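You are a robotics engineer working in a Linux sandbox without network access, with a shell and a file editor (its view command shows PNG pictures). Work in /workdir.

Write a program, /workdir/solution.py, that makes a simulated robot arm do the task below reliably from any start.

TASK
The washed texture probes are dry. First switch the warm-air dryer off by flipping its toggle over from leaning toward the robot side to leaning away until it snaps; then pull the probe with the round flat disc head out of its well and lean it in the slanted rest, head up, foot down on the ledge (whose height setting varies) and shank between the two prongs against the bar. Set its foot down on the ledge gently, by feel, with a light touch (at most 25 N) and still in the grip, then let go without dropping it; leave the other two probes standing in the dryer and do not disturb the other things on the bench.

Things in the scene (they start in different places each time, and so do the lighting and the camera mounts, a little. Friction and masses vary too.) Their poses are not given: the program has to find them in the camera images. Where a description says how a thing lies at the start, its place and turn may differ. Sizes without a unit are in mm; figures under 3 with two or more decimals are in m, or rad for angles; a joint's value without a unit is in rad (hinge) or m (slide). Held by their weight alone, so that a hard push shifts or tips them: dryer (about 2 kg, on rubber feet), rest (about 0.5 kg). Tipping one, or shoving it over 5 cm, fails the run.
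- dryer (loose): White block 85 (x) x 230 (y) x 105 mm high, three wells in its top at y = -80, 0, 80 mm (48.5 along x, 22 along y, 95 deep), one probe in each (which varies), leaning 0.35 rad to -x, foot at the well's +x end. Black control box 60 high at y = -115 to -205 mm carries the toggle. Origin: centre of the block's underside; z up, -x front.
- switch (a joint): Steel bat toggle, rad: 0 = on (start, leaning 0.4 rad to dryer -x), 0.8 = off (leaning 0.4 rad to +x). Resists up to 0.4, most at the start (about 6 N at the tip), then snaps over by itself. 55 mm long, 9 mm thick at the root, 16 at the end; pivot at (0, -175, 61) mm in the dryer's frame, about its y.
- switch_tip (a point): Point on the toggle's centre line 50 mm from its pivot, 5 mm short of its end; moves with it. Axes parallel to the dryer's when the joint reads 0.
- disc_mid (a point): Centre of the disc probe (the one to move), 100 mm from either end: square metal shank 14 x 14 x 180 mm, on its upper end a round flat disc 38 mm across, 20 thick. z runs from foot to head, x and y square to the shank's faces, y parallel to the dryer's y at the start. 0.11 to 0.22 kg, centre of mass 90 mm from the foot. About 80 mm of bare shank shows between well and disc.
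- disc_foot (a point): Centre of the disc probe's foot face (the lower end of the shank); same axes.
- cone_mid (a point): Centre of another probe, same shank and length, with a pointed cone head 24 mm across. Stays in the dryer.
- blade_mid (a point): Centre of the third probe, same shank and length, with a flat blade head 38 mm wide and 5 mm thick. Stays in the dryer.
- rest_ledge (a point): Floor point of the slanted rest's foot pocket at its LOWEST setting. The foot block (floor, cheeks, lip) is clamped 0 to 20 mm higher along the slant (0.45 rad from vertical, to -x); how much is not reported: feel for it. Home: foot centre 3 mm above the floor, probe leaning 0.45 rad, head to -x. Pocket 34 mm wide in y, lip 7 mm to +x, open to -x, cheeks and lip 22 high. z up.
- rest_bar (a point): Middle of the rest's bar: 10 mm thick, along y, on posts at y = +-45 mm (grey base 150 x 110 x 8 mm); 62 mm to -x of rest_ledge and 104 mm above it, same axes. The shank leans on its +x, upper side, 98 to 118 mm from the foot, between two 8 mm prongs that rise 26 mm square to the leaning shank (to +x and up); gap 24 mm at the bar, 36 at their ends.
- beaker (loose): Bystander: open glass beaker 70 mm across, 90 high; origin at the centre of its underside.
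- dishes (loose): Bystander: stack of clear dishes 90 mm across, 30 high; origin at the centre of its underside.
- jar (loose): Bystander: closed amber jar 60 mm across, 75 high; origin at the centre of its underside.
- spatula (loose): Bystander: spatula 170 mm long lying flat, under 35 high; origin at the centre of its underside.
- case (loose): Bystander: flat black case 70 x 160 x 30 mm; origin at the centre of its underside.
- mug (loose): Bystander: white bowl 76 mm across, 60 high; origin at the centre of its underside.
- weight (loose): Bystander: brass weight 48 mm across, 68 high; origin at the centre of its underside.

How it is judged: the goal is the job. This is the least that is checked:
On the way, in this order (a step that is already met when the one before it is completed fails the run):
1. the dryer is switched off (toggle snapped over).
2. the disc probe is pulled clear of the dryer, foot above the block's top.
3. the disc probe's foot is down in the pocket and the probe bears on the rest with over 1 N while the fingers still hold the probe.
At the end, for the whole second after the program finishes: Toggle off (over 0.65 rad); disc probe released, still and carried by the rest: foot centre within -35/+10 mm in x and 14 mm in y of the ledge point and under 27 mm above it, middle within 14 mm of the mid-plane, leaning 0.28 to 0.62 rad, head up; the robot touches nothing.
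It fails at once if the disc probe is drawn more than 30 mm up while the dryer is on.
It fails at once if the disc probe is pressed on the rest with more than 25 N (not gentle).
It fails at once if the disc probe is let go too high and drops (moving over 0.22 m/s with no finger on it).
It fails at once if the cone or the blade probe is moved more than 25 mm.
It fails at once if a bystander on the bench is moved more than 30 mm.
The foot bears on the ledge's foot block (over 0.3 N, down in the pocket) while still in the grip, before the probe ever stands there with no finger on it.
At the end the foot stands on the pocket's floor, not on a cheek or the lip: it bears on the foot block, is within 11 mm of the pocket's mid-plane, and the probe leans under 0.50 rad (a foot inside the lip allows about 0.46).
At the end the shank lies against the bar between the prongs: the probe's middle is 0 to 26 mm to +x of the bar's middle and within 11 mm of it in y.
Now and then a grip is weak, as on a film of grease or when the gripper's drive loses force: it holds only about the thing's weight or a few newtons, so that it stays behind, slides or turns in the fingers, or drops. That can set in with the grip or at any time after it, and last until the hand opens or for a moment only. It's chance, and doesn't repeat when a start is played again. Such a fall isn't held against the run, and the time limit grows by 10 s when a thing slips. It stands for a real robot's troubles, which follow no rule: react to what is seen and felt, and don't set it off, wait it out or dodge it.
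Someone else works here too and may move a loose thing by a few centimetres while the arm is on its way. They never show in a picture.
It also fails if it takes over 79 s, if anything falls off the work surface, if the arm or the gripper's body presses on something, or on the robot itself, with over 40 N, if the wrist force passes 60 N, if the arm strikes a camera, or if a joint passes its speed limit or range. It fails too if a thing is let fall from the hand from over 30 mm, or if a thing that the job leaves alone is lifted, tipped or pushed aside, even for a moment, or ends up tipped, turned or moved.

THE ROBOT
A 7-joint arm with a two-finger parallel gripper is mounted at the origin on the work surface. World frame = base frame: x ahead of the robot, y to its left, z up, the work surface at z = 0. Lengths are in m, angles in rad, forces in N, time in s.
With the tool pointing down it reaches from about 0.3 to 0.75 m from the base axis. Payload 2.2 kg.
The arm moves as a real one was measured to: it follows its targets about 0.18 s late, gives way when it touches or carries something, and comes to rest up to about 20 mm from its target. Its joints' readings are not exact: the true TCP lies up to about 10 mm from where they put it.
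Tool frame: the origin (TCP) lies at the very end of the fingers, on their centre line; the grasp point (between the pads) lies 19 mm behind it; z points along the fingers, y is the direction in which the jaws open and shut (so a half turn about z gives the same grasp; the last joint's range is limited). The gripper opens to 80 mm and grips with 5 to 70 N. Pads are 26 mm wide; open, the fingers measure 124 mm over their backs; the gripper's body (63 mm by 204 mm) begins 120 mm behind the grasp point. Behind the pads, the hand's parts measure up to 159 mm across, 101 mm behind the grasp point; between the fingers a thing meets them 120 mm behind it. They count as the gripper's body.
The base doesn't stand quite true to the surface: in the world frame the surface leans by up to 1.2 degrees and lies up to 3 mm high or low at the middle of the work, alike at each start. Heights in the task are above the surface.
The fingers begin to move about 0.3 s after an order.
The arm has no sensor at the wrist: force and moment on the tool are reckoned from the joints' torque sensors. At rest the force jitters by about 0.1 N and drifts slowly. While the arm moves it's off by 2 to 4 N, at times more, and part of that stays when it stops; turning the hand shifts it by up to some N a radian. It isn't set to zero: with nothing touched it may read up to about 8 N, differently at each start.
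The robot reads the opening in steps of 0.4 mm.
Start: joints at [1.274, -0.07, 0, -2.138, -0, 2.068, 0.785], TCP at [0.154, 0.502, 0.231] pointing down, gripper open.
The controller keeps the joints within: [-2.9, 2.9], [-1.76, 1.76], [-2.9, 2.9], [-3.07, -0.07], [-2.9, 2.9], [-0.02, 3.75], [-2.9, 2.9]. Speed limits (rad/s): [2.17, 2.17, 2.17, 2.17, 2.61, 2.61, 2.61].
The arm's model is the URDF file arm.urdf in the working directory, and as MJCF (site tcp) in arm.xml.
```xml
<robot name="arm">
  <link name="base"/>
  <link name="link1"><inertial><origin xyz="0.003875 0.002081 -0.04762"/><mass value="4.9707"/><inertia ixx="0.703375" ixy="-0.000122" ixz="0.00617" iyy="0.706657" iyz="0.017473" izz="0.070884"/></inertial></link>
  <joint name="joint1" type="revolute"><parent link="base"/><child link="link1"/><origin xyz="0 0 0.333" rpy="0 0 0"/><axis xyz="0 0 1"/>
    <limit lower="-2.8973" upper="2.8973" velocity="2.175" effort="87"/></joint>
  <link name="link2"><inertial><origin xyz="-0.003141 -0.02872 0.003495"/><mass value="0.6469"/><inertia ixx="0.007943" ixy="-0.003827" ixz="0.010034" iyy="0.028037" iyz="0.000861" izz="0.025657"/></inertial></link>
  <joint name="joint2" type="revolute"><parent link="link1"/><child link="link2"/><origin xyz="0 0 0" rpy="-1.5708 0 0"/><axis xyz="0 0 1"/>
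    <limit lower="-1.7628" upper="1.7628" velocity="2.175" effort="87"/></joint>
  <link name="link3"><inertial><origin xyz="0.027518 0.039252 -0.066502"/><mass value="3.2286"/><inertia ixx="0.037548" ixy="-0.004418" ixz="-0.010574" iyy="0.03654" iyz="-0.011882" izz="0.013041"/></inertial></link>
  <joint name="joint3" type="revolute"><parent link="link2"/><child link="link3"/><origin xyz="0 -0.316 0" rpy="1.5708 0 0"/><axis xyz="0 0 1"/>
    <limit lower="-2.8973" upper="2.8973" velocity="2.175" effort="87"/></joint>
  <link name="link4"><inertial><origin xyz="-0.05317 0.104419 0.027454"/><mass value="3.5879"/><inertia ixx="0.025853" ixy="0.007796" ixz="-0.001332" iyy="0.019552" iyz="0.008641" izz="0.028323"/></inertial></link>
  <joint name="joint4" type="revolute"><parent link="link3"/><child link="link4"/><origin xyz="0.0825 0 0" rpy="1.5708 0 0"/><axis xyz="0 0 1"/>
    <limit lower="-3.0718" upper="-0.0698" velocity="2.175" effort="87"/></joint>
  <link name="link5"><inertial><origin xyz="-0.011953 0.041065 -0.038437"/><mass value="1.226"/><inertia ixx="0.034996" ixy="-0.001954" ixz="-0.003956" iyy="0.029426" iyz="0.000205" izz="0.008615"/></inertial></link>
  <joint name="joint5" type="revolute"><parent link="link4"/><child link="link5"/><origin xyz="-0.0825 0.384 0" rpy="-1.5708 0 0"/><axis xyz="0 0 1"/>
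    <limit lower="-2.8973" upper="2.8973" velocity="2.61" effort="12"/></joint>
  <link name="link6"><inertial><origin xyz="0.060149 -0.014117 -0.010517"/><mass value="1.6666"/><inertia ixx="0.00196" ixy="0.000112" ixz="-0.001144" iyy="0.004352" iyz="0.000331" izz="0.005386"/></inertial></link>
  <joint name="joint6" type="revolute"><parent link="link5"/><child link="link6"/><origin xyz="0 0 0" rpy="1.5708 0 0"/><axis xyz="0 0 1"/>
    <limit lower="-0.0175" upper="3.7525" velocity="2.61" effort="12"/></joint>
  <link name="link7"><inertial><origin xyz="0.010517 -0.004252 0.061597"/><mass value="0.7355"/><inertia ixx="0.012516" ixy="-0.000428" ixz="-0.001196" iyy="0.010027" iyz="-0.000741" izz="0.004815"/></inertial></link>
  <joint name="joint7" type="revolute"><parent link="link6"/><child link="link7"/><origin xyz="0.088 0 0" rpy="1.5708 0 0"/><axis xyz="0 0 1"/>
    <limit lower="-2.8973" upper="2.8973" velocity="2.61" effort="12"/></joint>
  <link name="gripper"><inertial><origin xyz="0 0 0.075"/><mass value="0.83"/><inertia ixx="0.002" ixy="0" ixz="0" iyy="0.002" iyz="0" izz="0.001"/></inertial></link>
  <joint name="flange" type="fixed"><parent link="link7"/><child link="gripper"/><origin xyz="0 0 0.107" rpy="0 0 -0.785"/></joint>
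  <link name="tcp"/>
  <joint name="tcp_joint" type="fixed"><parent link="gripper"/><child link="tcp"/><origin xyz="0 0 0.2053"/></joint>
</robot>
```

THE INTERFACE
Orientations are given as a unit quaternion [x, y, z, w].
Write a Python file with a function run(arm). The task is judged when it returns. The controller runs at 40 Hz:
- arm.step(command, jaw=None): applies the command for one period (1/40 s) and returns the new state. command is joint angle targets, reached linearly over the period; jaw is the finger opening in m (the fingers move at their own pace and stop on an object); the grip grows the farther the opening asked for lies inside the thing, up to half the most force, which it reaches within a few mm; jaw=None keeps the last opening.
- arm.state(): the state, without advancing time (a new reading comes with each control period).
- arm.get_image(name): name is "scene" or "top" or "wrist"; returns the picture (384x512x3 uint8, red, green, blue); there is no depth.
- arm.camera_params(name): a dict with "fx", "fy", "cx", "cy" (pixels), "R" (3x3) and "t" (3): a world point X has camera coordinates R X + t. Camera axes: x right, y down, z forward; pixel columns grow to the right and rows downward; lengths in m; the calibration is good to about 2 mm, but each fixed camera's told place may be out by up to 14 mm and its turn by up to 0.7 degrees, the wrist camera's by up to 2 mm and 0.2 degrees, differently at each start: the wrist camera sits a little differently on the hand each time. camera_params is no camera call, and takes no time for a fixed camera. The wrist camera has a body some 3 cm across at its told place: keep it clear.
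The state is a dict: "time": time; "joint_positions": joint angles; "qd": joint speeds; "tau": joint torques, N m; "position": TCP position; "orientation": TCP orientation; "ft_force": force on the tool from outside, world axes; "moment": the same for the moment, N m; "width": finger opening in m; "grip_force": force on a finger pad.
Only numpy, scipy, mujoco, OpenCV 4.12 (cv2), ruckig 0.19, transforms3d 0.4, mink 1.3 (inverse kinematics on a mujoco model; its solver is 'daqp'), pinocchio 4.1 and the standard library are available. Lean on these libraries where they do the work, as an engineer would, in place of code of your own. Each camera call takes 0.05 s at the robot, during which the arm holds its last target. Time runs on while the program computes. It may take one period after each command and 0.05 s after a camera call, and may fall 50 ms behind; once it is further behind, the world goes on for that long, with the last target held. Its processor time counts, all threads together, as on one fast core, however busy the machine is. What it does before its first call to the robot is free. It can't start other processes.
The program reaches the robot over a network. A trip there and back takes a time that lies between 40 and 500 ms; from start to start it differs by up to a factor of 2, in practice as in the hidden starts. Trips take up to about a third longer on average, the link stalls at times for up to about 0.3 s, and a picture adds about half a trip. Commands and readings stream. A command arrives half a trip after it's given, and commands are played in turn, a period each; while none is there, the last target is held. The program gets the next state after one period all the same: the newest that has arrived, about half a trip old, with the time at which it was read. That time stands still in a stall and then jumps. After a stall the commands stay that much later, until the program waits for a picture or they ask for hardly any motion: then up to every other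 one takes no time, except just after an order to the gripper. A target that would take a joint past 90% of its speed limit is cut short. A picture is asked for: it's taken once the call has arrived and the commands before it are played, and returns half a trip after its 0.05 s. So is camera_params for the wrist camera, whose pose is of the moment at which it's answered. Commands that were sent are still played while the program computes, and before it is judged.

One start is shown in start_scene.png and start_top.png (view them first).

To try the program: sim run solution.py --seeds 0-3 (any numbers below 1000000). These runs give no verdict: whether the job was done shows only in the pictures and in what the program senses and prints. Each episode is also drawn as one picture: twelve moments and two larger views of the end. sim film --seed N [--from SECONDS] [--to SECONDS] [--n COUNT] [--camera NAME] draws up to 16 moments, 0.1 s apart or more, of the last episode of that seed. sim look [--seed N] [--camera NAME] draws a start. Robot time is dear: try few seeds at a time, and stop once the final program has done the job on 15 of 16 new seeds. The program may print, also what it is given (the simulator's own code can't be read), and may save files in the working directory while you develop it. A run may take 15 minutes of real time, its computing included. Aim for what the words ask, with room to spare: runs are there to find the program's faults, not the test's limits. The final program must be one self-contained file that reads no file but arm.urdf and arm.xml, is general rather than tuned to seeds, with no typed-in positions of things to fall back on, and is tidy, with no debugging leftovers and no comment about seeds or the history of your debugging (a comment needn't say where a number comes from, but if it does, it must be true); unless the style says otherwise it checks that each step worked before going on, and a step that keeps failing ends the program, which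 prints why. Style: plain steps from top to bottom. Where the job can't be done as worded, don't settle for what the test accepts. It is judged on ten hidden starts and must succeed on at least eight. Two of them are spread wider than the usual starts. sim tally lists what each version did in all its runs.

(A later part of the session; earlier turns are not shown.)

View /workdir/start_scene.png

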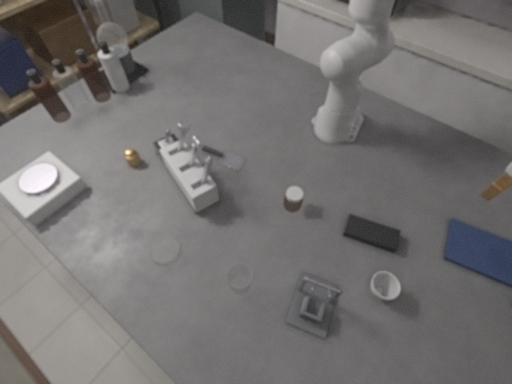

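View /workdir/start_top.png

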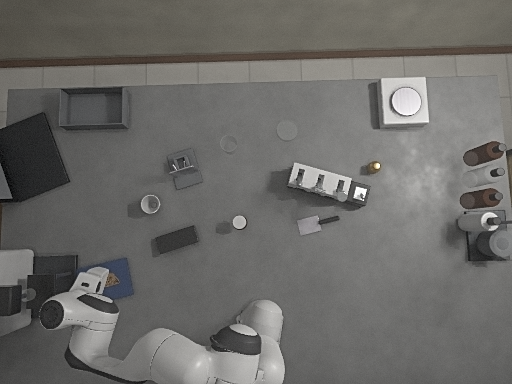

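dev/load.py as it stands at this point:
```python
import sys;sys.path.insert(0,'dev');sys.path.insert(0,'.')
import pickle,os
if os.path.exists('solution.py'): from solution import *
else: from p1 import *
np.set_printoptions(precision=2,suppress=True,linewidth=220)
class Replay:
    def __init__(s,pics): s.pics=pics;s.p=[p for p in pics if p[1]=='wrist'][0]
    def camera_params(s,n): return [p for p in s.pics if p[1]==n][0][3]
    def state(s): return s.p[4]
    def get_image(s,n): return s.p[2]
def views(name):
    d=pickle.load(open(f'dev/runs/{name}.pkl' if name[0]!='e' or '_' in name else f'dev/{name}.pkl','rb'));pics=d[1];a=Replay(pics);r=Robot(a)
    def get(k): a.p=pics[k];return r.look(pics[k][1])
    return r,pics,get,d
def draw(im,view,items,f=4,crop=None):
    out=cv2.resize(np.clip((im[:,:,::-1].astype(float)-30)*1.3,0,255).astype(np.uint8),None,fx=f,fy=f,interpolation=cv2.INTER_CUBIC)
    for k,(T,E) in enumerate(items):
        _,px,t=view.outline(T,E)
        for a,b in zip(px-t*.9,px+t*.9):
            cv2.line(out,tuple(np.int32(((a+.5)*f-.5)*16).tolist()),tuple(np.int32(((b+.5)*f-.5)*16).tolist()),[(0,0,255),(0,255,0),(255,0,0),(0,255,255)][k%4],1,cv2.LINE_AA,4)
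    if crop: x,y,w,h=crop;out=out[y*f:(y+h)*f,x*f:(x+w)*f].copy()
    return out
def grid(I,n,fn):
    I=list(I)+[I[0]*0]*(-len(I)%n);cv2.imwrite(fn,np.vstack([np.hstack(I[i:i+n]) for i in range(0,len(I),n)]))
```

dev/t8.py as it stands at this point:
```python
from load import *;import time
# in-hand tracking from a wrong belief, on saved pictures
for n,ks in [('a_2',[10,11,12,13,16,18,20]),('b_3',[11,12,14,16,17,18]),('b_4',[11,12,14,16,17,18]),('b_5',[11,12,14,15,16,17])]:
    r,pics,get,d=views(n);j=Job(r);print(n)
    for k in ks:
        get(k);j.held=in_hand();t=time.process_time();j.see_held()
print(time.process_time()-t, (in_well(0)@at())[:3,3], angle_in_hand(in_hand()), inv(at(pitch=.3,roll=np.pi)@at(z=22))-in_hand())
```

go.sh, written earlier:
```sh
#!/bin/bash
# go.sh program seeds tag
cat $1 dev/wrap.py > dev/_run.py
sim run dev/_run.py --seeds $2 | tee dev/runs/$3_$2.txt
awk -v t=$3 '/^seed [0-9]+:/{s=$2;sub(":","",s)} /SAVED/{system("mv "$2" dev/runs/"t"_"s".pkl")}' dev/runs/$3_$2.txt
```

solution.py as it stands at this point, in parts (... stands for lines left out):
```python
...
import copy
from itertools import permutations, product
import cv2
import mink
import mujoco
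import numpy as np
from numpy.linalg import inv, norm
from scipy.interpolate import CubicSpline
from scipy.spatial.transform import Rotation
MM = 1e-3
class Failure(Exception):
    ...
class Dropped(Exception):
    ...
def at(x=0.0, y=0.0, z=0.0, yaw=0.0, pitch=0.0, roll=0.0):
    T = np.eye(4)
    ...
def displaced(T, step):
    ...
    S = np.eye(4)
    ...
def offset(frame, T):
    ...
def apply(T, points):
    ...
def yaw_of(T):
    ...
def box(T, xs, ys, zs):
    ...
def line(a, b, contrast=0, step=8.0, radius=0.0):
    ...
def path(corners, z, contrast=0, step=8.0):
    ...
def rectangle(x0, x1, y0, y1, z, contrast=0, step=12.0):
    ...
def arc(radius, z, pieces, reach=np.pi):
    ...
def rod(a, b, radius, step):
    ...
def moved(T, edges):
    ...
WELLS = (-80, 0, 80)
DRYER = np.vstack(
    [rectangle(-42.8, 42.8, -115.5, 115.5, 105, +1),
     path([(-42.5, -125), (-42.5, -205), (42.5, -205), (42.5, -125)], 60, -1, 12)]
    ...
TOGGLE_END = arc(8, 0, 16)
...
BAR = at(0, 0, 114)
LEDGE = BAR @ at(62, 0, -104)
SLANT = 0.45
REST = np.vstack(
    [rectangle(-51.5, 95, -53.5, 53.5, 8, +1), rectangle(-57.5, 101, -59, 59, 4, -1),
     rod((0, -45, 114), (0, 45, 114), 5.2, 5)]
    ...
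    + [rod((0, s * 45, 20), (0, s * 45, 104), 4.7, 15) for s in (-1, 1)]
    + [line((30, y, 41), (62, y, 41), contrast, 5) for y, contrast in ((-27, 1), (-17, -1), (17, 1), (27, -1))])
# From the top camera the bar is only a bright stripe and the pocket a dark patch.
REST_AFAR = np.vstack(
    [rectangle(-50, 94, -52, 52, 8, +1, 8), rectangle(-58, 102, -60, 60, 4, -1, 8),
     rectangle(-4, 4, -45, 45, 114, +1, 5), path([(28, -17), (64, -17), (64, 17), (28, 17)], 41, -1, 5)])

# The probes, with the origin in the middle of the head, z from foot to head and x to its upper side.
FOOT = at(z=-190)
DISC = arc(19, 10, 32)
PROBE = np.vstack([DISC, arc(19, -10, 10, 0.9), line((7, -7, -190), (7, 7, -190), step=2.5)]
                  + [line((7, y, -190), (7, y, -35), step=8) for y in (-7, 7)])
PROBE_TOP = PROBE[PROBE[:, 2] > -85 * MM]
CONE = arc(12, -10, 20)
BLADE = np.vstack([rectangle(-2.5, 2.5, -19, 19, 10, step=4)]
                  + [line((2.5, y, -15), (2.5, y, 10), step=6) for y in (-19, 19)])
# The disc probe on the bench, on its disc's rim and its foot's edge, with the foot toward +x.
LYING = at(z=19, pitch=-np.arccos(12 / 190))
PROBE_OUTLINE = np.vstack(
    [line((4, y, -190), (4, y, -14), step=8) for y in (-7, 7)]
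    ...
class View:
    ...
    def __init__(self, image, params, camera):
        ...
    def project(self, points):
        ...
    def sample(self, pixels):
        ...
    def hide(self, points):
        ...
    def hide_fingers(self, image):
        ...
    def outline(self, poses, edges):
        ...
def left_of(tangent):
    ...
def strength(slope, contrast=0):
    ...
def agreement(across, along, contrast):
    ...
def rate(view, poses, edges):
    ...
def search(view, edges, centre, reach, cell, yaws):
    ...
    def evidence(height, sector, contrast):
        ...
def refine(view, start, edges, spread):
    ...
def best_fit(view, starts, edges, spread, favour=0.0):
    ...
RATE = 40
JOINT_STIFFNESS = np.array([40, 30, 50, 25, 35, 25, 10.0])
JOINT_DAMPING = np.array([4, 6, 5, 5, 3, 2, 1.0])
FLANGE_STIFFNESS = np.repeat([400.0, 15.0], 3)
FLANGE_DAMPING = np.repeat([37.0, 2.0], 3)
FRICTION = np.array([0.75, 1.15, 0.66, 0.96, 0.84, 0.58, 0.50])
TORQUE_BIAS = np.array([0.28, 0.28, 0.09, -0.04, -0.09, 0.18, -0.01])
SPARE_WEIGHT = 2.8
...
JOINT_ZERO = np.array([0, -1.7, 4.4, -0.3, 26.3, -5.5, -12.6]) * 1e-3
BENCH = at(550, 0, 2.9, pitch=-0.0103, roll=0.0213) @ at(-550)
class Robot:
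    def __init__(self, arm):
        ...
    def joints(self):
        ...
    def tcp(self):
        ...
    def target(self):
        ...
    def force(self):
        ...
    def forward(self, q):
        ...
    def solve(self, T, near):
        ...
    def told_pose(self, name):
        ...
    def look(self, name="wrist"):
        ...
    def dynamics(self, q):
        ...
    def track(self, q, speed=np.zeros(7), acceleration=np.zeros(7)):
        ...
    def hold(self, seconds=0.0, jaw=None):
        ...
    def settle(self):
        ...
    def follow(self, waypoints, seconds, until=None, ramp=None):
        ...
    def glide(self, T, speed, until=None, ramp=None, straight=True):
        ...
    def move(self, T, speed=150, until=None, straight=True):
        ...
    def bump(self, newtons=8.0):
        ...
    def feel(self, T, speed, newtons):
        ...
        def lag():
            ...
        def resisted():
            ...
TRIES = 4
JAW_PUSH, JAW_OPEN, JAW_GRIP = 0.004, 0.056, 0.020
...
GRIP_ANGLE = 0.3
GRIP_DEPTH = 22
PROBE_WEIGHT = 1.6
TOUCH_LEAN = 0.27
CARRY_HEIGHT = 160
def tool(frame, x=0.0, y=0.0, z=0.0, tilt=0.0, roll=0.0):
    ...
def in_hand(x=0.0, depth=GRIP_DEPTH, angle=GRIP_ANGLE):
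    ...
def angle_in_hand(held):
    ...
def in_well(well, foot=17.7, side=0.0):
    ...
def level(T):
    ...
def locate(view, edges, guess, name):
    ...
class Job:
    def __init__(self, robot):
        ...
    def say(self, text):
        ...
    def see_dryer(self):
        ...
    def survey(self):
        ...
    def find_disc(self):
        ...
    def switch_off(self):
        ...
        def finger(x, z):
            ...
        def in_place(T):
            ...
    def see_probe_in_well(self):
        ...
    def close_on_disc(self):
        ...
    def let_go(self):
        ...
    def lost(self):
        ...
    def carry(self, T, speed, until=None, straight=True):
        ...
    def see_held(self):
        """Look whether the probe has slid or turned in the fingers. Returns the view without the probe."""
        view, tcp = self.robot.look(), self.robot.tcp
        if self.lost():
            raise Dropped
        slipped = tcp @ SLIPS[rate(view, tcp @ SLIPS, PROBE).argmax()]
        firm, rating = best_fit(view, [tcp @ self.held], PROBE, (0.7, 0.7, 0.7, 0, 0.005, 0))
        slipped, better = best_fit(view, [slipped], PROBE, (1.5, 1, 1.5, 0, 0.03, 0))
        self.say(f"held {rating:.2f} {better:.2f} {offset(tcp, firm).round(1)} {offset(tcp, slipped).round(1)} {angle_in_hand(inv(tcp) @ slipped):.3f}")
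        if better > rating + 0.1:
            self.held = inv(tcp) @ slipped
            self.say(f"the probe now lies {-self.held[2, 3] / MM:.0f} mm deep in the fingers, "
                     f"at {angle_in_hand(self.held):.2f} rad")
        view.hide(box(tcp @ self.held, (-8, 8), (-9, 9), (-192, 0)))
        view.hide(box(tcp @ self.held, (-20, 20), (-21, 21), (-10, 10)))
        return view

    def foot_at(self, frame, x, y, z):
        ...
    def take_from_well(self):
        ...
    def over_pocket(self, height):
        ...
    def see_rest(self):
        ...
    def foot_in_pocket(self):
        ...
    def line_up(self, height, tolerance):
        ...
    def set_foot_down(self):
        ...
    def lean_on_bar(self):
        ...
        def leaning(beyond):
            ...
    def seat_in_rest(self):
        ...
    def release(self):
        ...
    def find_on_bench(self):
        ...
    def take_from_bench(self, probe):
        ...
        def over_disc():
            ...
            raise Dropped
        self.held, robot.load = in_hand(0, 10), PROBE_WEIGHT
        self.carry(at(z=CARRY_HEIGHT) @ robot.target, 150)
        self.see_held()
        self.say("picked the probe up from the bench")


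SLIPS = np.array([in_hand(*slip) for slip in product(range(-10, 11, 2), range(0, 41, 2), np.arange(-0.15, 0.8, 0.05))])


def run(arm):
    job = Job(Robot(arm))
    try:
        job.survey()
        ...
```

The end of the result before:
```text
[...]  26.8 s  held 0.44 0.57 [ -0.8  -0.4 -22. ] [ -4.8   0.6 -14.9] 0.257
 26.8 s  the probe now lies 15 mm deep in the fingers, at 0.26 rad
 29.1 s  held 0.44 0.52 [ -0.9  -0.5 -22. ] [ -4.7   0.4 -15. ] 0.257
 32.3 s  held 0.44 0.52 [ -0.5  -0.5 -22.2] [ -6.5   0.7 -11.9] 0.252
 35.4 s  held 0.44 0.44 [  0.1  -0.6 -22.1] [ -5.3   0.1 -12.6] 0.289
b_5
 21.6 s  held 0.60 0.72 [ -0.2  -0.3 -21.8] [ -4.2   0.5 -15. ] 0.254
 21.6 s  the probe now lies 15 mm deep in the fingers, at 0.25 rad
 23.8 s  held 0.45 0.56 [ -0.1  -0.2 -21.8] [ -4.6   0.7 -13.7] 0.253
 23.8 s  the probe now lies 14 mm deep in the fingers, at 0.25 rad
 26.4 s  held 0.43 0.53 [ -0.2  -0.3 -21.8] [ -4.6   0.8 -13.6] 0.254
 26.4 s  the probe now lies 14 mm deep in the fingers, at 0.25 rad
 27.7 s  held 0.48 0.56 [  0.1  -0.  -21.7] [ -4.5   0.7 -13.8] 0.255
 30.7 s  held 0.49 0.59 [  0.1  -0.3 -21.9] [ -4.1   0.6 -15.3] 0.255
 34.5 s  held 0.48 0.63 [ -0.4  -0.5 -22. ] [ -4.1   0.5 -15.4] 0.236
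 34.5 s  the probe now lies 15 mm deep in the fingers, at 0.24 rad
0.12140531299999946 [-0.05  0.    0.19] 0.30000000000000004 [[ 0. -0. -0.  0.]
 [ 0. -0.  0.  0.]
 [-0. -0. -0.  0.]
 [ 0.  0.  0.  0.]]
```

```bash
cd /workdir; cat > dev/t9.py <<'EOF'
from load import *
from scipy.optimize import minimize
V=[]
for n,ks,h in [('b_3',[11,12,13,14,15,16],in_hand(0,22.5)),('b_4',[11,12,13,14,15,16],in_hand(-.1,22.4)),('b_5',[11,12,13,14,15],in_hand(-.4,22))]:
    r,pics,get,d=views(n)
    for k in ks: v=get(k);V.append((v,refine(v,r.tcp@h,PROBE,(.5,.7,.01,0,.003,0)),pics[k][2]))
def sc(E): return np.mean([rate(v,T,E)[0] for v,T,_ in V])
def prof(name,f,xs): print(name,' '.join(f'{x:g}:{sc(f(x)):.2f}' for x in xs))
prof('top far',lambda x:arc(x,10,10,.9),np.arange(15,22,.5))
prof('top near',lambda x:moved(at(yaw=np.pi),arc(x,10,10,.9)),np.arange(15,22,.5))
prof('top sides',lambda x:np.vstack([moved(at(yaw=s*np.pi/2),arc(x,10,6,.6)) for s in(-1,1)]),np.arange(15,22,.5))
prof('low',lambda x:arc(x,-10,10,.9),np.arange(15,22,.5))
prof('shank',lambda w:np.vstack([line((7,y,-190),(7,y,-35)) for y in(-w,w)]),np.arange(5,9,.25))
prof('foot',lambda z:line((7,-5,z),(7,5,z),step=2.5),np.arange(-200,-160,3))
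grid([draw(im,v,[(T,PROBE)],8,(225,130,80,150)) for v,T,im in V[::6]],3,'dev/a.png')
EOF
python3 dev/t9.py
```

View /workdir/dev/a.png

```text
top far 15:0.21 15.5:0.28 16:0.34 16.5:0.40 17:0.50 17.5:0.57 18:0.50 18.5:0.48 19:0.50 19.5:0.46 20:0.44 20.5:0.34 21:0.16 21.5:0.00
top near 15:0.11 15.5:0.24 16:0.39 16.5:0.53 17:0.66 17.5:0.75 18:0.78 18.5:0.73 19:0.64 19.5:0.53 20:0.40 20.5:0.25 21:0.12 21.5:0.04
top sides 15:0.25 15.5:0.38 16:0.39 16.5:0.36 17:0.36 17.5:0.41 18:0.46 18.5:0.45 19:0.43 19.5:0.42 20:0.32 20.5:0.19 21:0.13 21.5:0.08
low 15:0.05 15.5:0.15 16:0.28 16.5:0.44 17:0.56 17.5:0.57 18:0.49 18.5:0.32 19:0.24 19.5:0.21 20:0.13 20.5:0.12 21:0.13 21.5:0.16
shank 5:0.22 5.25:0.28 5.5:0.33 5.75:0.38 6:0.42 6.25:0.46 6.5:0.47 6.75:0.48 7:0.47 7.25:0.45 7.5:0.42 7.75:0.38 8:0.33 8.25:0.28 8.5:0.24 8.75:0.20
foot -200:-0.08 -197:-0.00 -194:0.16 -191:0.37 -188:0.50 -185:0.51 -182:0.30 -179:0.08 -176:0.07 -173:0.05 -170:0.07 -167:0.13 -164:0.36 -161:0.64
```

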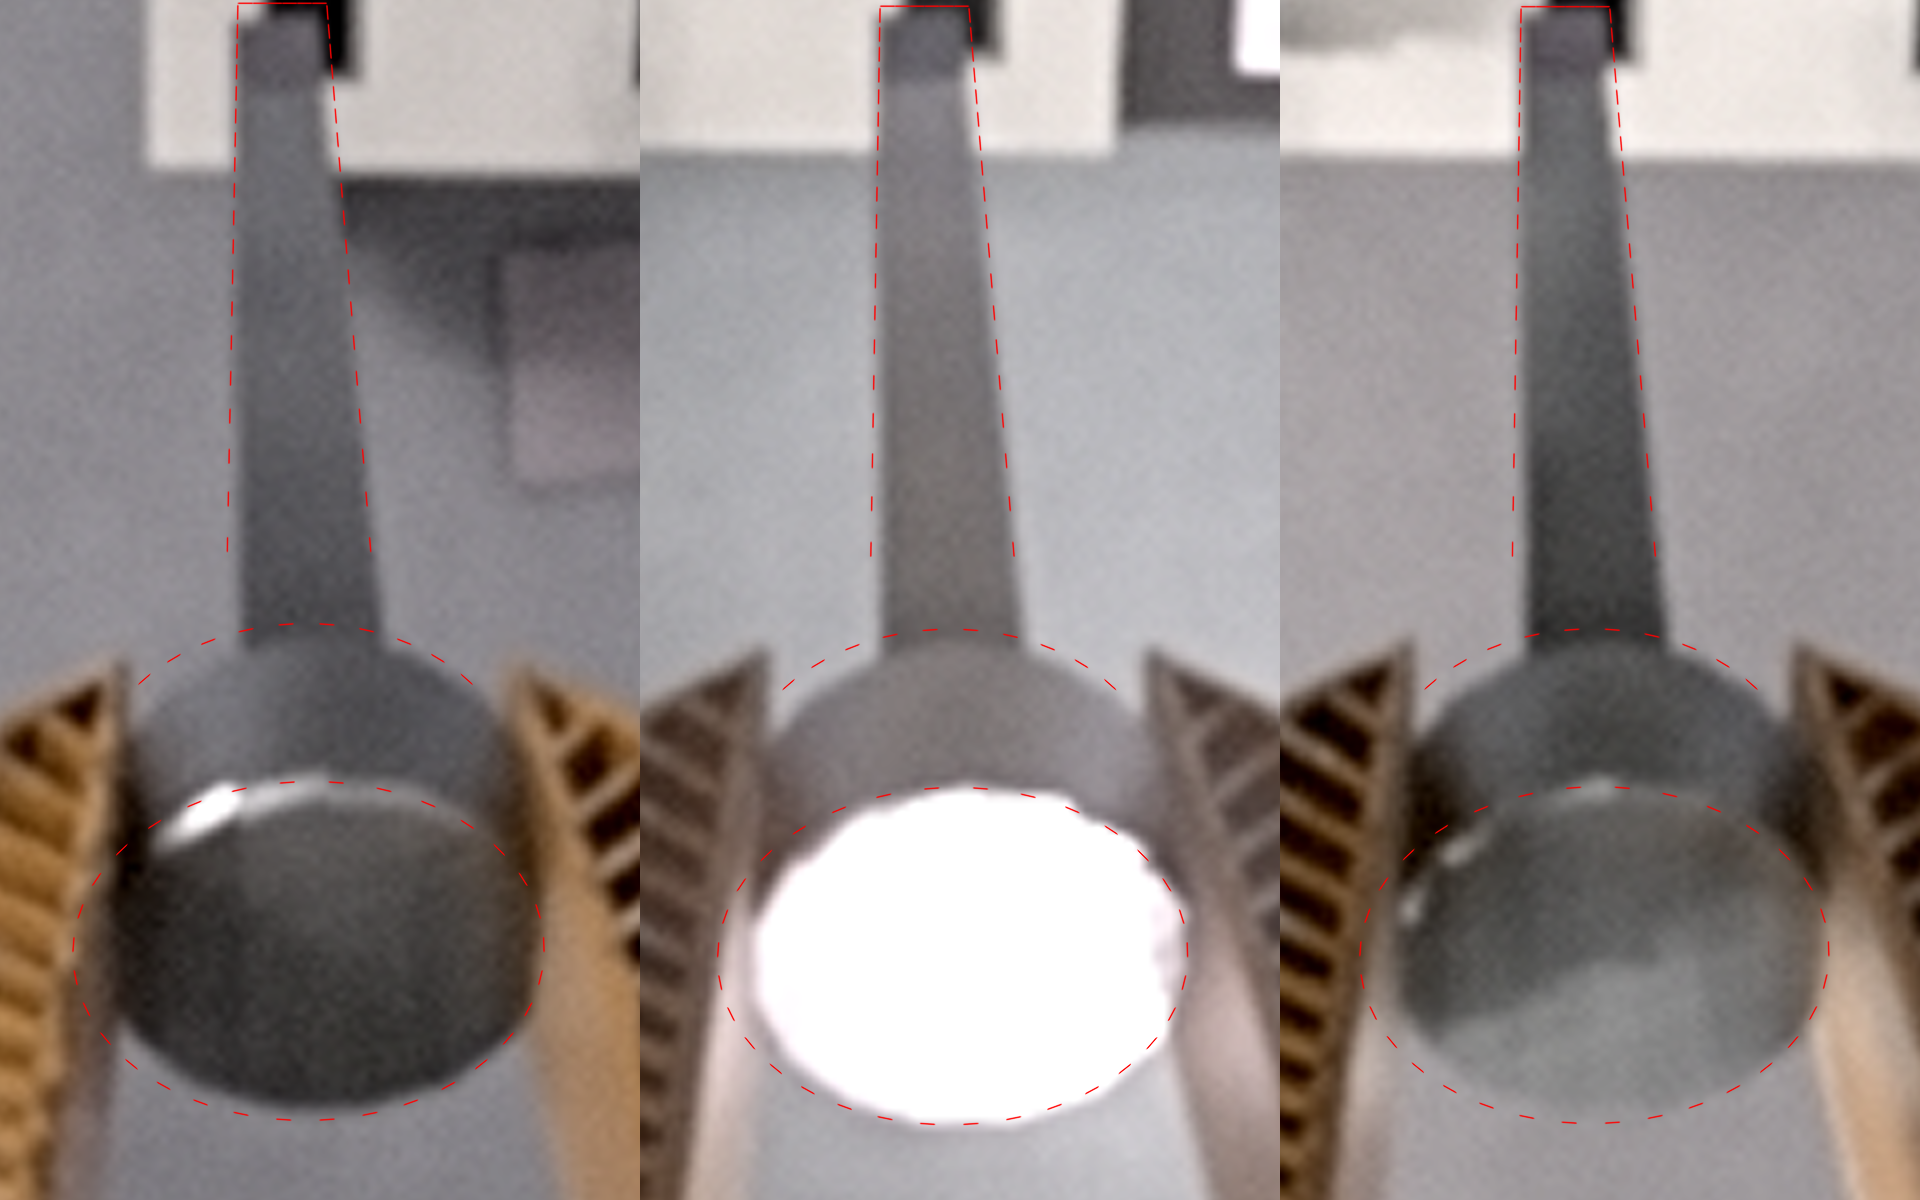

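```bash
cd /workdir; python3 - <<'EOF'
s=open('dev/p1.py').read()
a=s.index("DISC = arc");b=s.index("CONE = arc")
s=s[:a]+'''DISC = arc(18.2, 10, 32)
PROBE = np.vstack([DISC, arc(18.3, -9, 10, 0.9),
                   line((7, -6, -187.5), (7, 6, -187.5), step=3), line((7, -6, -160), (7, 6, -160), -1, 1.5)]
                  + [line((7, y, -188), (7, y, -28), step=10) for y in (-6.6, 6.6)])
'''+s[b:]
s=s.replace("x to its upper side.\n","x to its upper side.\n# Their edges are chamfered, and the lowest 30 mm of the shank is dark.\n")
open('dev/p1.py','w').write(s)
s=open('dev/p2.py').read()
a=s.index("        slipped = tcp @ SLIPS");b=s.index("        view.hide(box(tcp @ self.held, (-8")
s=s[:a]+'''        firm, rating = best_fit(view, [tcp @ self.held], PROBE, (0.5, 1, 0.5, 0, 0.005, 0))
        self.held[1, 3] = offset(tcp, firm)[1] * MM
        # Sliding across the pads looks much like sliding along them, but is the less likely.
        options = tcp @ at(y=self.held[1, 3] / MM) @ SLIPS
        best = np.argmax(rate(view, options, PROBE) - 0.012 * np.abs(SLIPS[:, 0, 3] - self.held[0, 3]) / MM)
        slipped, better = best_fit(view, [options[best]], PROBE, (0.7, 0.3, 1.5, 0, 0.03, 0))
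        self.say(f"held {rating:.2f} {better:.2f} {offset(tcp, firm).round(1)} {offset(tcp, slipped).round(1)} {angle_in_hand(inv(tcp) @ slipped):.3f}")
        if better > rating + 0.08:
            self.held = inv(tcp) @ slipped
            self.say(f"the probe now lies {-self.held[2, 3] / MM:.0f} mm deep in the fingers, "
                     f"at {angle_in_hand(self.held):.2f} rad")
'''+s[b:]
s=s.replace("product(range(-10, 11, 2), range(0, 41, 2), np.arange(-0.15, 0.8, 0.05))","product(range(-9, 10, 2), range(0, 41, 2), np.arange(-0.2, 0.8, 0.025))")
open('dev/p2.py','w').write(s)
EOF
cat dev/p1.py dev/p2.py > solution.py; sed -i "s/^grid.*/for c in (-1,1): prof('sleeve',lambda z:line((7,-6,z),(7,6,z),c,1.5),np.arange(-170,-150,2))/" dev/t9.py; python3 dev/t9.py | tail -2; python3 dev/t8.py
```

```text
sleeve -170:-0.03 -168:-0.02 -166:-0.05 -164:-0.06 -162:-0.06 -160:-0.08 -158:-0.11 -156:-0.12 -154:-0.10 -152:-0.03
sleeve -170:0.01 -168:0.05 -166:0.14 -164:0.30 -162:0.51 -160:0.61 -158:0.57 -156:0.42 -154:0.16 -152:-0.01
a_2
 21.0 s  held 0.28 0.48 [ -0.1   0.6 -22.1] [  0.7   0.7 -31.9] 0.175
 21.0 s  the probe now lies 32 mm deep in the fingers, at 0.17 rad
 22.4 s  held 0.32 0.47 [ -0.    1.8 -22. ] [  1.2   1.8 -33.6] 0.327
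 22.4 s  the probe now lies 34 mm deep in the fingers, at 0.33 rad
 24.6 s  held 0.05 0.33 [ -0.2   0.  -22.1] [ -1.2   0.  -29. ] 0.068
 24.6 s  the probe now lies 29 mm deep in the fingers, at 0.07 rad
 25.7 s  held 0.19 0.37 [  0.1  -0.7 -22. ] [  0.9  -0.8 -32.1] 0.142
 25.7 s  the probe now lies 32 mm deep in the fingers, at 0.14 rad
 29.7 s  held 0.19 0.56 [ -0.2   0.2 -22.1] [  2.7   0.3 -33.9] 0.057
 29.7 s  the probe now lies 34 mm deep in the fingers, at 0.06 rad
 31.3 s  held 0.14 0.48 [ -0.2   0.4 -22.1] [ -1.1   0.6 -28.8] -0.049
 31.3 s  the probe now lies 29 mm deep in the fingers, at -0.05 rad
 35.5 s  held 0.14 0.52 [ -0.1  -0.1 -22. ] [  0.8   0.1 -31.4] -0.012
 35.5 s  the probe now lies 31 mm deep in the fingers, at -0.01 rad
b_3
 25.0 s  held 0.59 0.65 [ -0.1  -0.5 -21.9] [ -1.   -0.3 -19.8] 0.232
 28.1 s  held 0.47 0.52 [  0.2  -0.2 -21.9] [  0.8  -0.2 -23.3] 0.234
 30.9 s  held 0.37 0.46 [  0.1  -0.3 -22. ] [  0.9  -0.4 -24. ] 0.357
 30.9 s  the probe now lies 24 mm deep in the fingers, at 0.36 rad
 36.0 s  held 0.43 0.50 [ -0.   -0.4 -22. ] [  0.9  -0.4 -24.3] 0.356
 39.5 s  held 0.50 0.52 [ -0.3  -0.4 -22. ] [ -0.9  -0.2 -20.1] 0.232
 40.7 s  held 0.45 0.48 [ -0.   -0.6 -22. ] [  1.3  -0.6 -23.5] 0.256
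b_4
 21.8 s  held 0.63 0.68 [ -0.4  -0.1 -22.2] [  0.8  -0.2 -25.6] 0.234
 24.2 s  held 0.54 0.60 [ -0.5   0.1 -22.3] [ -1.1   0.2 -22. ] 0.246
 26.8 s  held 0.50 0.53 [ -0.5   0.2 -22.2] [ -1.3   0.3 -21.5] 0.247
 29.1 s  held 0.50 0.50 [ -0.5   0.2 -22.1] [ -0.9   0.2 -21.6] 0.300
 32.3 s  held 0.43 0.49 [ -0.6   0.2 -22.2] [ -1.3   0.3 -21.5] 0.235
 35.4 s  held 0.32 0.40 [ -0.1  -0.3 -22.1] [ -0.3  -0.3 -21.5] 0.329
b_5
 21.6 s  held 0.58 0.63 [ -0.2   0.1 -22. ] [ -1.3   0.3 -20.1] 0.245
 23.8 s  held 0.47 0.47 [ -0.1   0.2 -22. ] [ -1.    0.2 -20.3] 0.303
 26.4 s  held 0.40 0.48 [ -0.2   0.3 -22. ] [  1.1   0.2 -25.6] 0.466
 26.4 s  the probe now lies 26 mm deep in the fingers, at 0.47 rad
 27.7 s  held 0.48 0.49 [ -0.2   0.3 -22. ] [  0.7   0.3 -24. ] 0.361
 30.7 s  held 0.47 0.53 [ -0.3   0.1 -22.1] [  0.6  -0.  -24.4] 0.358
 34.5 s  held 0.47 0.50 [ -0.5   0.1 -22.1] [ -1.2   0.2 -20.5] 0.255
0.2102781330000001 [-0.05  0.    0.19] 0.30000000000000004 [[ 0. -0. -0.  0.]
 [ 0. -0.  0.  0.]
 [-0. -0. -0.  0.]
 [ 0.  0.  0.  0.]]
```

```bash
cd /workdir; sed -i 's/(7, 6, -160), -1, 1.5)/(7, 6, -160), +1, 1)/; s/(7, 6, -187.5), step=3)/(7, 6, -187.5), step=2)/' dev/p1.py; cat dev/p1.py dev/p2.py > solution.py; python3 dev/t8.py | grep -v "now lies"
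```

```text
a_2
 21.0 s  held 0.29 0.45 [ -0.1   0.6 -22. ] [ -1.1   0.7 -28.9] 0.030
 22.4 s  held 0.23 0.46 [ -0.    1.8 -22. ] [ -3.2   1.5 -25.5] 0.003
 24.6 s  held 0.06 0.39 [ -0.1   0.1 -22.1] [ -0.9   0.1 -28. ] 0.026
 25.7 s  held 0.17 0.37 [  0.1  -0.7 -22. ] [  0.8  -0.8 -32.1] 0.116
 29.7 s  held 0.18 0.58 [ -0.2   0.1 -22.1] [ -0.9   0.4 -28.1] 0.027
 31.3 s  held 0.13 0.49 [ -0.2   0.4 -22.1] [ -1.3   0.5 -28. ] -0.017
 35.5 s  held 0.13 0.58 [ -0.   -0.1 -22. ] [  0.6   0.2 -31.4] -0.045
b_3
 25.0 s  held 0.60 0.63 [ -0.2  -0.5 -21.9] [  0.6  -0.6 -22.5] 0.283
 28.1 s  held 0.55 0.55 [  0.2  -0.2 -21.8] [ -1.1  -0.2 -18.8] 0.300
 30.9 s  held 0.46 0.45 [ -0.   -0.3 -21.9] [ -0.5  -0.3 -21.2] 0.298
 36.0 s  held 0.55 0.55 [ -0.   -0.4 -22. ] [  1.7  -0.5 -24.9] 0.287
 39.5 s  held 0.62 0.61 [ -0.4  -0.4 -22. ] [ -1.2  -0.4 -20.5] 0.294
 40.7 s  held 0.56 0.56 [ -0.2  -0.6 -21.9] [ -0.9  -0.6 -20.1] 0.295
b_4
 21.8 s  held 0.70 0.70 [ -0.4  -0.2 -22.3] [ -0.7  -0.1 -22. ] 0.300
 24.2 s  held 0.60 0.60 [ -0.5   0.1 -22.3] [ -0.8   0.1 -22.2] 0.300
 26.8 s  held 0.58 0.58 [ -0.5   0.2 -22.2] [ -0.9   0.3 -21.7] 0.301
 29.1 s  held 0.58 0.58 [ -0.5   0.1 -22.1] [ -0.9   0.2 -21.6] 0.301
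 32.3 s  held 0.54 0.55 [ -0.7   0.2 -22.1] [ -2.7   0.4 -18.2] 0.298
 35.4 s  held 0.36 0.53 [ -0.2  -0.3 -22.1] [ -0.7  -0.2 -21.6] 0.271
b_5
 21.6 s  held 0.62 0.62 [ -0.2   0.2 -22. ] [ -1.3   0.2 -20.2] 0.306
 23.8 s  held 0.54 0.54 [ -0.1   0.2 -22. ] [ -1.1   0.2 -20.2] 0.302
 26.4 s  held 0.47 0.47 [ -0.2   0.3 -22. ] [ -1.2   0.4 -20.3] 0.302
 27.7 s  held 0.56 0.57 [ -0.2   0.3 -22. ] [ -1.3   0.4 -20.3] 0.306
 30.7 s  held 0.58 0.58 [ -0.4   0.2 -22.1] [ -0.9   0.2 -21.6] 0.305
 34.5 s  held 0.60 0.60 [ -0.7   0.1 -22. ] [ -1.3   0.1 -20.6] 0.287
0.2793053279999995 [-0.05  0.    0.19] 0.30000000000000004 [[ 0. -0. -0.  0.]
 [ 0. -0.  0.  0.]
 [-0. -0. -0.  0.]
 [ 0.  0.  0.  0.]]
```

```bash
cd /workdir; dev/go.sh solution.py 6-9 c
```

```text
seed 6: ran (36.6 s, 1.79 s of it while the program computed)
  peaks (forces smoothed over 0.04 s; joint_speed as a share of its limit): {'wrist_N': 9.82, 'joint_speed': 0.6}
  printed:
      0.2 s  dryer near [ 0.47 -0.19], rest near [0.49 0.29]
      3.2 s  the disc probe is in the well at y = 0 mm (lead 0.73)
     10.6 s  the dryer is off (toggle seen off 0.56, on 0.05)
     13.1 s  disc at [ 0.5  0.4 -0. ] rating 0.76
     15.8 s  gripped 34.8 mm with 35 N
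     18.1 s  held 0.65 0.66 [ -0.3   0.9 -22.4] [ -0.6   1.  -21.8] 0.294
     18.1 s  the probe is clear of the dryer
     22.1 s  held 0.69 0.68 [ -0.2   0.9 -22.5] [ -0.5   1.  -22. ] 0.301
     23.1 s  held 0.67 0.67 [ -0.3   0.9 -22.5] [ -0.5   0.9 -21.9] 0.294
     25.2 s  held 0.71 0.71 [ -0.2   0.9 -22.5] [ -0.5   0.9 -21.9] 0.298
     28.7 s  held 0.68 0.65 [ -0.3   0.9 -22.5] [ -0.6   0.9 -21.9] 0.295
     28.7 s  touched True
     28.7 s  foot -1.9 -0.1 8.2
     32.9 s  held 0.50 0.61 [ -0.1   1.  -22.4] [ -0.9   1.1 -20.5] 0.278
     32.9 s  the probe now lies 21 mm deep in the fingers, at 0.28 rad
     32.9 s  bar True ledge True gap -0.8 y 0.8
     32.9 s  foot 3.3 -1.1 7.9
     32.9 s  the foot bears on the ledge and the shank on the bar
     35.3 s  the probe leans in the rest
    SAVED dev/runs/264489.pkl
seed 7: ran (63.26 s, 4.44 s of it while the program computed)
  peaks (forces smoothed over 0.04 s; joint_speed as a share of its limit): {'wrist_N': 9.37, 'joint_speed': 0.6}
  printed:
      0.2 s  dryer near [ 0.68 -0.05], rest near [0.55 0.24]
      2.7 s  the disc probe is in the well at y = 80 mm (lead 0.78)
     10.0 s  the dryer is off (toggle seen off 0.49, on 0.05)
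     13.0 s  disc at [-0.1  1.3  0.1] rating 0.49
     15.7 s  gripped 34.8 mm with 35 N
     17.8 s  held 0.64 0.64 [ -0.2  -0.  -22.3] [ -1.    0.  -20.5] 0.300
     17.8 s  the probe is clear of the dryer
     20.8 s  held 0.52 0.51 [ -0.1   0.  -22.4] [  0.9  -0.  -23.9] 0.291
     21.7 s  held 0.56 0.55 [ -0.1   0.  -22.4] [  0.9  -0.  -23.9] 0.289
     23.7 s  held 0.56 0.56 [ -0.1  -0.  -22.3] [  1.   -0.1 -23.9] 0.289
     28.0 s  held 0.59 0.58 [ -0.2   0.  -22.3] [ -0.9   0.1 -20.3] 0.297
     28.0 s  touched True
     28.0 s  foot 1.1 0.5 9.5
     32.2 s  held 0.57 0.65 [ -0.1   0.  -22.3] [  0.8   0.  -24. ] 0.257
     32.2 s  bar True ledge True gap 3.3 y 0.5
     32.2 s  foot 12.5 -0.7 13.2
     32.2 s  not seated; lifting the probe to try again
     34.9 s  held 0.63 0.55 [ -0.3  -0.1 -22.2] [ -0.7  -0.  -21.4] 0.283
     36.0 s  held 0.56 0.54 [ -0.3  -0.1 -22.3] [ -0.5  -0.1 -21.5] 0.290
     38.0 s  held 0.51 0.48 [ -0.3  -0.  -22.3] [ -1.    0.  -20.6] 0.292
     41.5 s  held 0.58 0.56 [ -0.3  -0.  -22.3] [  1.   -0.1 -23.7] 0.279
     41.5 s  touched True
     41.5 s  foot -2.1 0.5 9.3
     45.9 s  held 0.64 0.64 [ -0.3   0.1 -22.2] [  0.8   0.1 -23.9] 0.273
     45.9 s  bar True ledge True gap 2.1 y 0.5
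     45.9 s  foot 9.0 -0.9 11.9
     45.9 s  not seated; lifting the probe to try again
     48.6 s  held 0.64 0.61 [ -0.3  -0.  -22.2] [ -0.6  -0.  -21.4] 0.282
     49.8 s  held 0.57 0.54 [ -0.3  -0.  -22.3] [ -1.   -0.  -20.6] 0.292
     51.8 s  held 0.50 0.47 [ -0.2  -0.  -22.3] [ -1.    0.  -20.5] 0.291
     55.7 s  held 0.47 0.59 [  0.1  -0.  -22.4] [  1.3   0.  -23.6] 0.265
     55.7 s  the probe now lies 24 mm deep in the fingers, at 0.27 rad
     55.7 s  touched True
     55.7 s  foot -4.9 0.6 9.2
     59.5 s  held 0.65 0.65 [  1.5  -0.  -23.8] [  0.8  -0.  -23.8] 0.289
     59.5 s  bar True ledge True gap 0.0 y 0.6
     59.5 s  foot 0.1 -1.1 8.7
     59.5 s  the foot bears on the ledge and the shank on the bar
     61.9 s  the probe leans in the rest
    SAVED dev/runs/c06b54.pkl
seed 8: ran (35.71 s, 1.84 s of it while the program computed)
  peaks (forces smoothed over 0.04 s; joint_speed as a share of its limit): {'wrist_N': 9.81, 'joint_speed': 0.59}
  printed:
      0.2 s  dryer near [ 0.55 -0.16], rest near [0.46 0.22]
      3.3 s  the disc probe is in the well at y = 0 mm (lead 0.79)
     10.6 s  the dryer is off (toggle seen off 0.64, on 0.09)
     13.1 s  disc at [ 0.2  1.1 -0. ] rating 0.44
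     15.8 s  gripped 34.8 mm with 35 N
     17.9 s  held 0.54 0.52 [ -0.3  -0.1 -22.2] [  0.9  -0.1 -24.2] 0.352
     17.9 s  the probe is clear of the dryer
     21.4 s  held 0.59 0.62 [  0.   -0.2 -22. ] [ -0.8  -0.1 -20. ] 0.295
     22.4 s  held 0.64 0.66 [  0.   -0.1 -22. ] [ -0.7  -0.1 -20.1] 0.297
     24.3 s  held 0.58 0.60 [  0.   -0.1 -22. ] [ -0.7  -0.  -20. ] 0.297
     28.0 s  held 0.50 0.54 [ -0.1   0.  -22. ] [  0.5   0.  -22.5] 0.284
     28.0 s  touched True
     28.0 s  foot -1.4 -0.3 5.6
     32.0 s  held 0.53 0.56 [ -0.1  -0.1 -21.9] [ -0.7   0.  -19.7] 0.290
     32.0 s  bar True ledge True gap 0.8 y 0.4
     32.0 s  foot 5.5 -0.5 7.5
     32.0 s  the foot bears on the ledge and the shank on the bar
     34.4 s  the probe leans in the rest
    SAVED dev/runs/a16f0c.pkl
seed 9: ran (36.18 s, 1.83 s of it while the program computed)
  peaks (forces smoothed over 0.04 s; joint_speed as a share of its limit): {'wrist_N': 9.23, 'joint_speed': 0.6}
  printed:
      0.2 s  dryer near [ 0.52 -0.07], rest near [0.61 0.27]
      3.1 s  the disc probe is in the well at y = -80 mm (lead 0.76)
     10.5 s  the dryer is off (toggle seen off 0.47, on 0.08)
     12.7 s  disc at [-0.1 -0.6  0.1] rating 0.52
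     15.3 s  gripped 34.8 mm with 35 N
     17.5 s  held 0.57 0.59 [ -0.5   1.2 -21.7] [  0.8   1.2 -24. ] 0.285
     17.5 s  the probe is clear of the dryer
     21.9 s  held 0.52 0.52 [ -0.5   1.3 -21.8] [ -0.6   1.3 -21.7] 0.298
     23.0 s  held 0.57 0.56 [ -0.4   1.3 -21.8] [ -1.    1.4 -20.7] 0.300
     25.0 s  held 0.54 0.54 [ -0.4   1.3 -21.8] [ -0.6   1.3 -21.7] 0.297
     28.4 s  held 0.56 0.53 [ -0.5   1.3 -21.8] [ -0.6   1.3 -21.6] 0.291
     28.4 s  touched True
     28.4 s  foot -1.8 0.7 10.9
     32.5 s  held 0.57 0.56 [ -0.8   1.3 -21.8] [  0.6   1.2 -24.2] 0.282
     32.5 s  bar True ledge True gap 0.5 y 0.4
     32.5 s  foot 5.9 -0.5 12.8
     32.5 s  the foot bears on the ledge and the shank on the bar
     34.8 s  the probe leans in the rest
    SAVED dev/runs/168bd7.pkl
seed 6 drawn, picture: /workdir/pics/film_10_6.png
seed 7 drawn, picture: /workdir/pics/film_10_7.png
seed 8 drawn, picture: /workdir/pics/film_10_8.png
seed 9 drawn, picture: /workdir/pics/film_10_9.png
4 run
```

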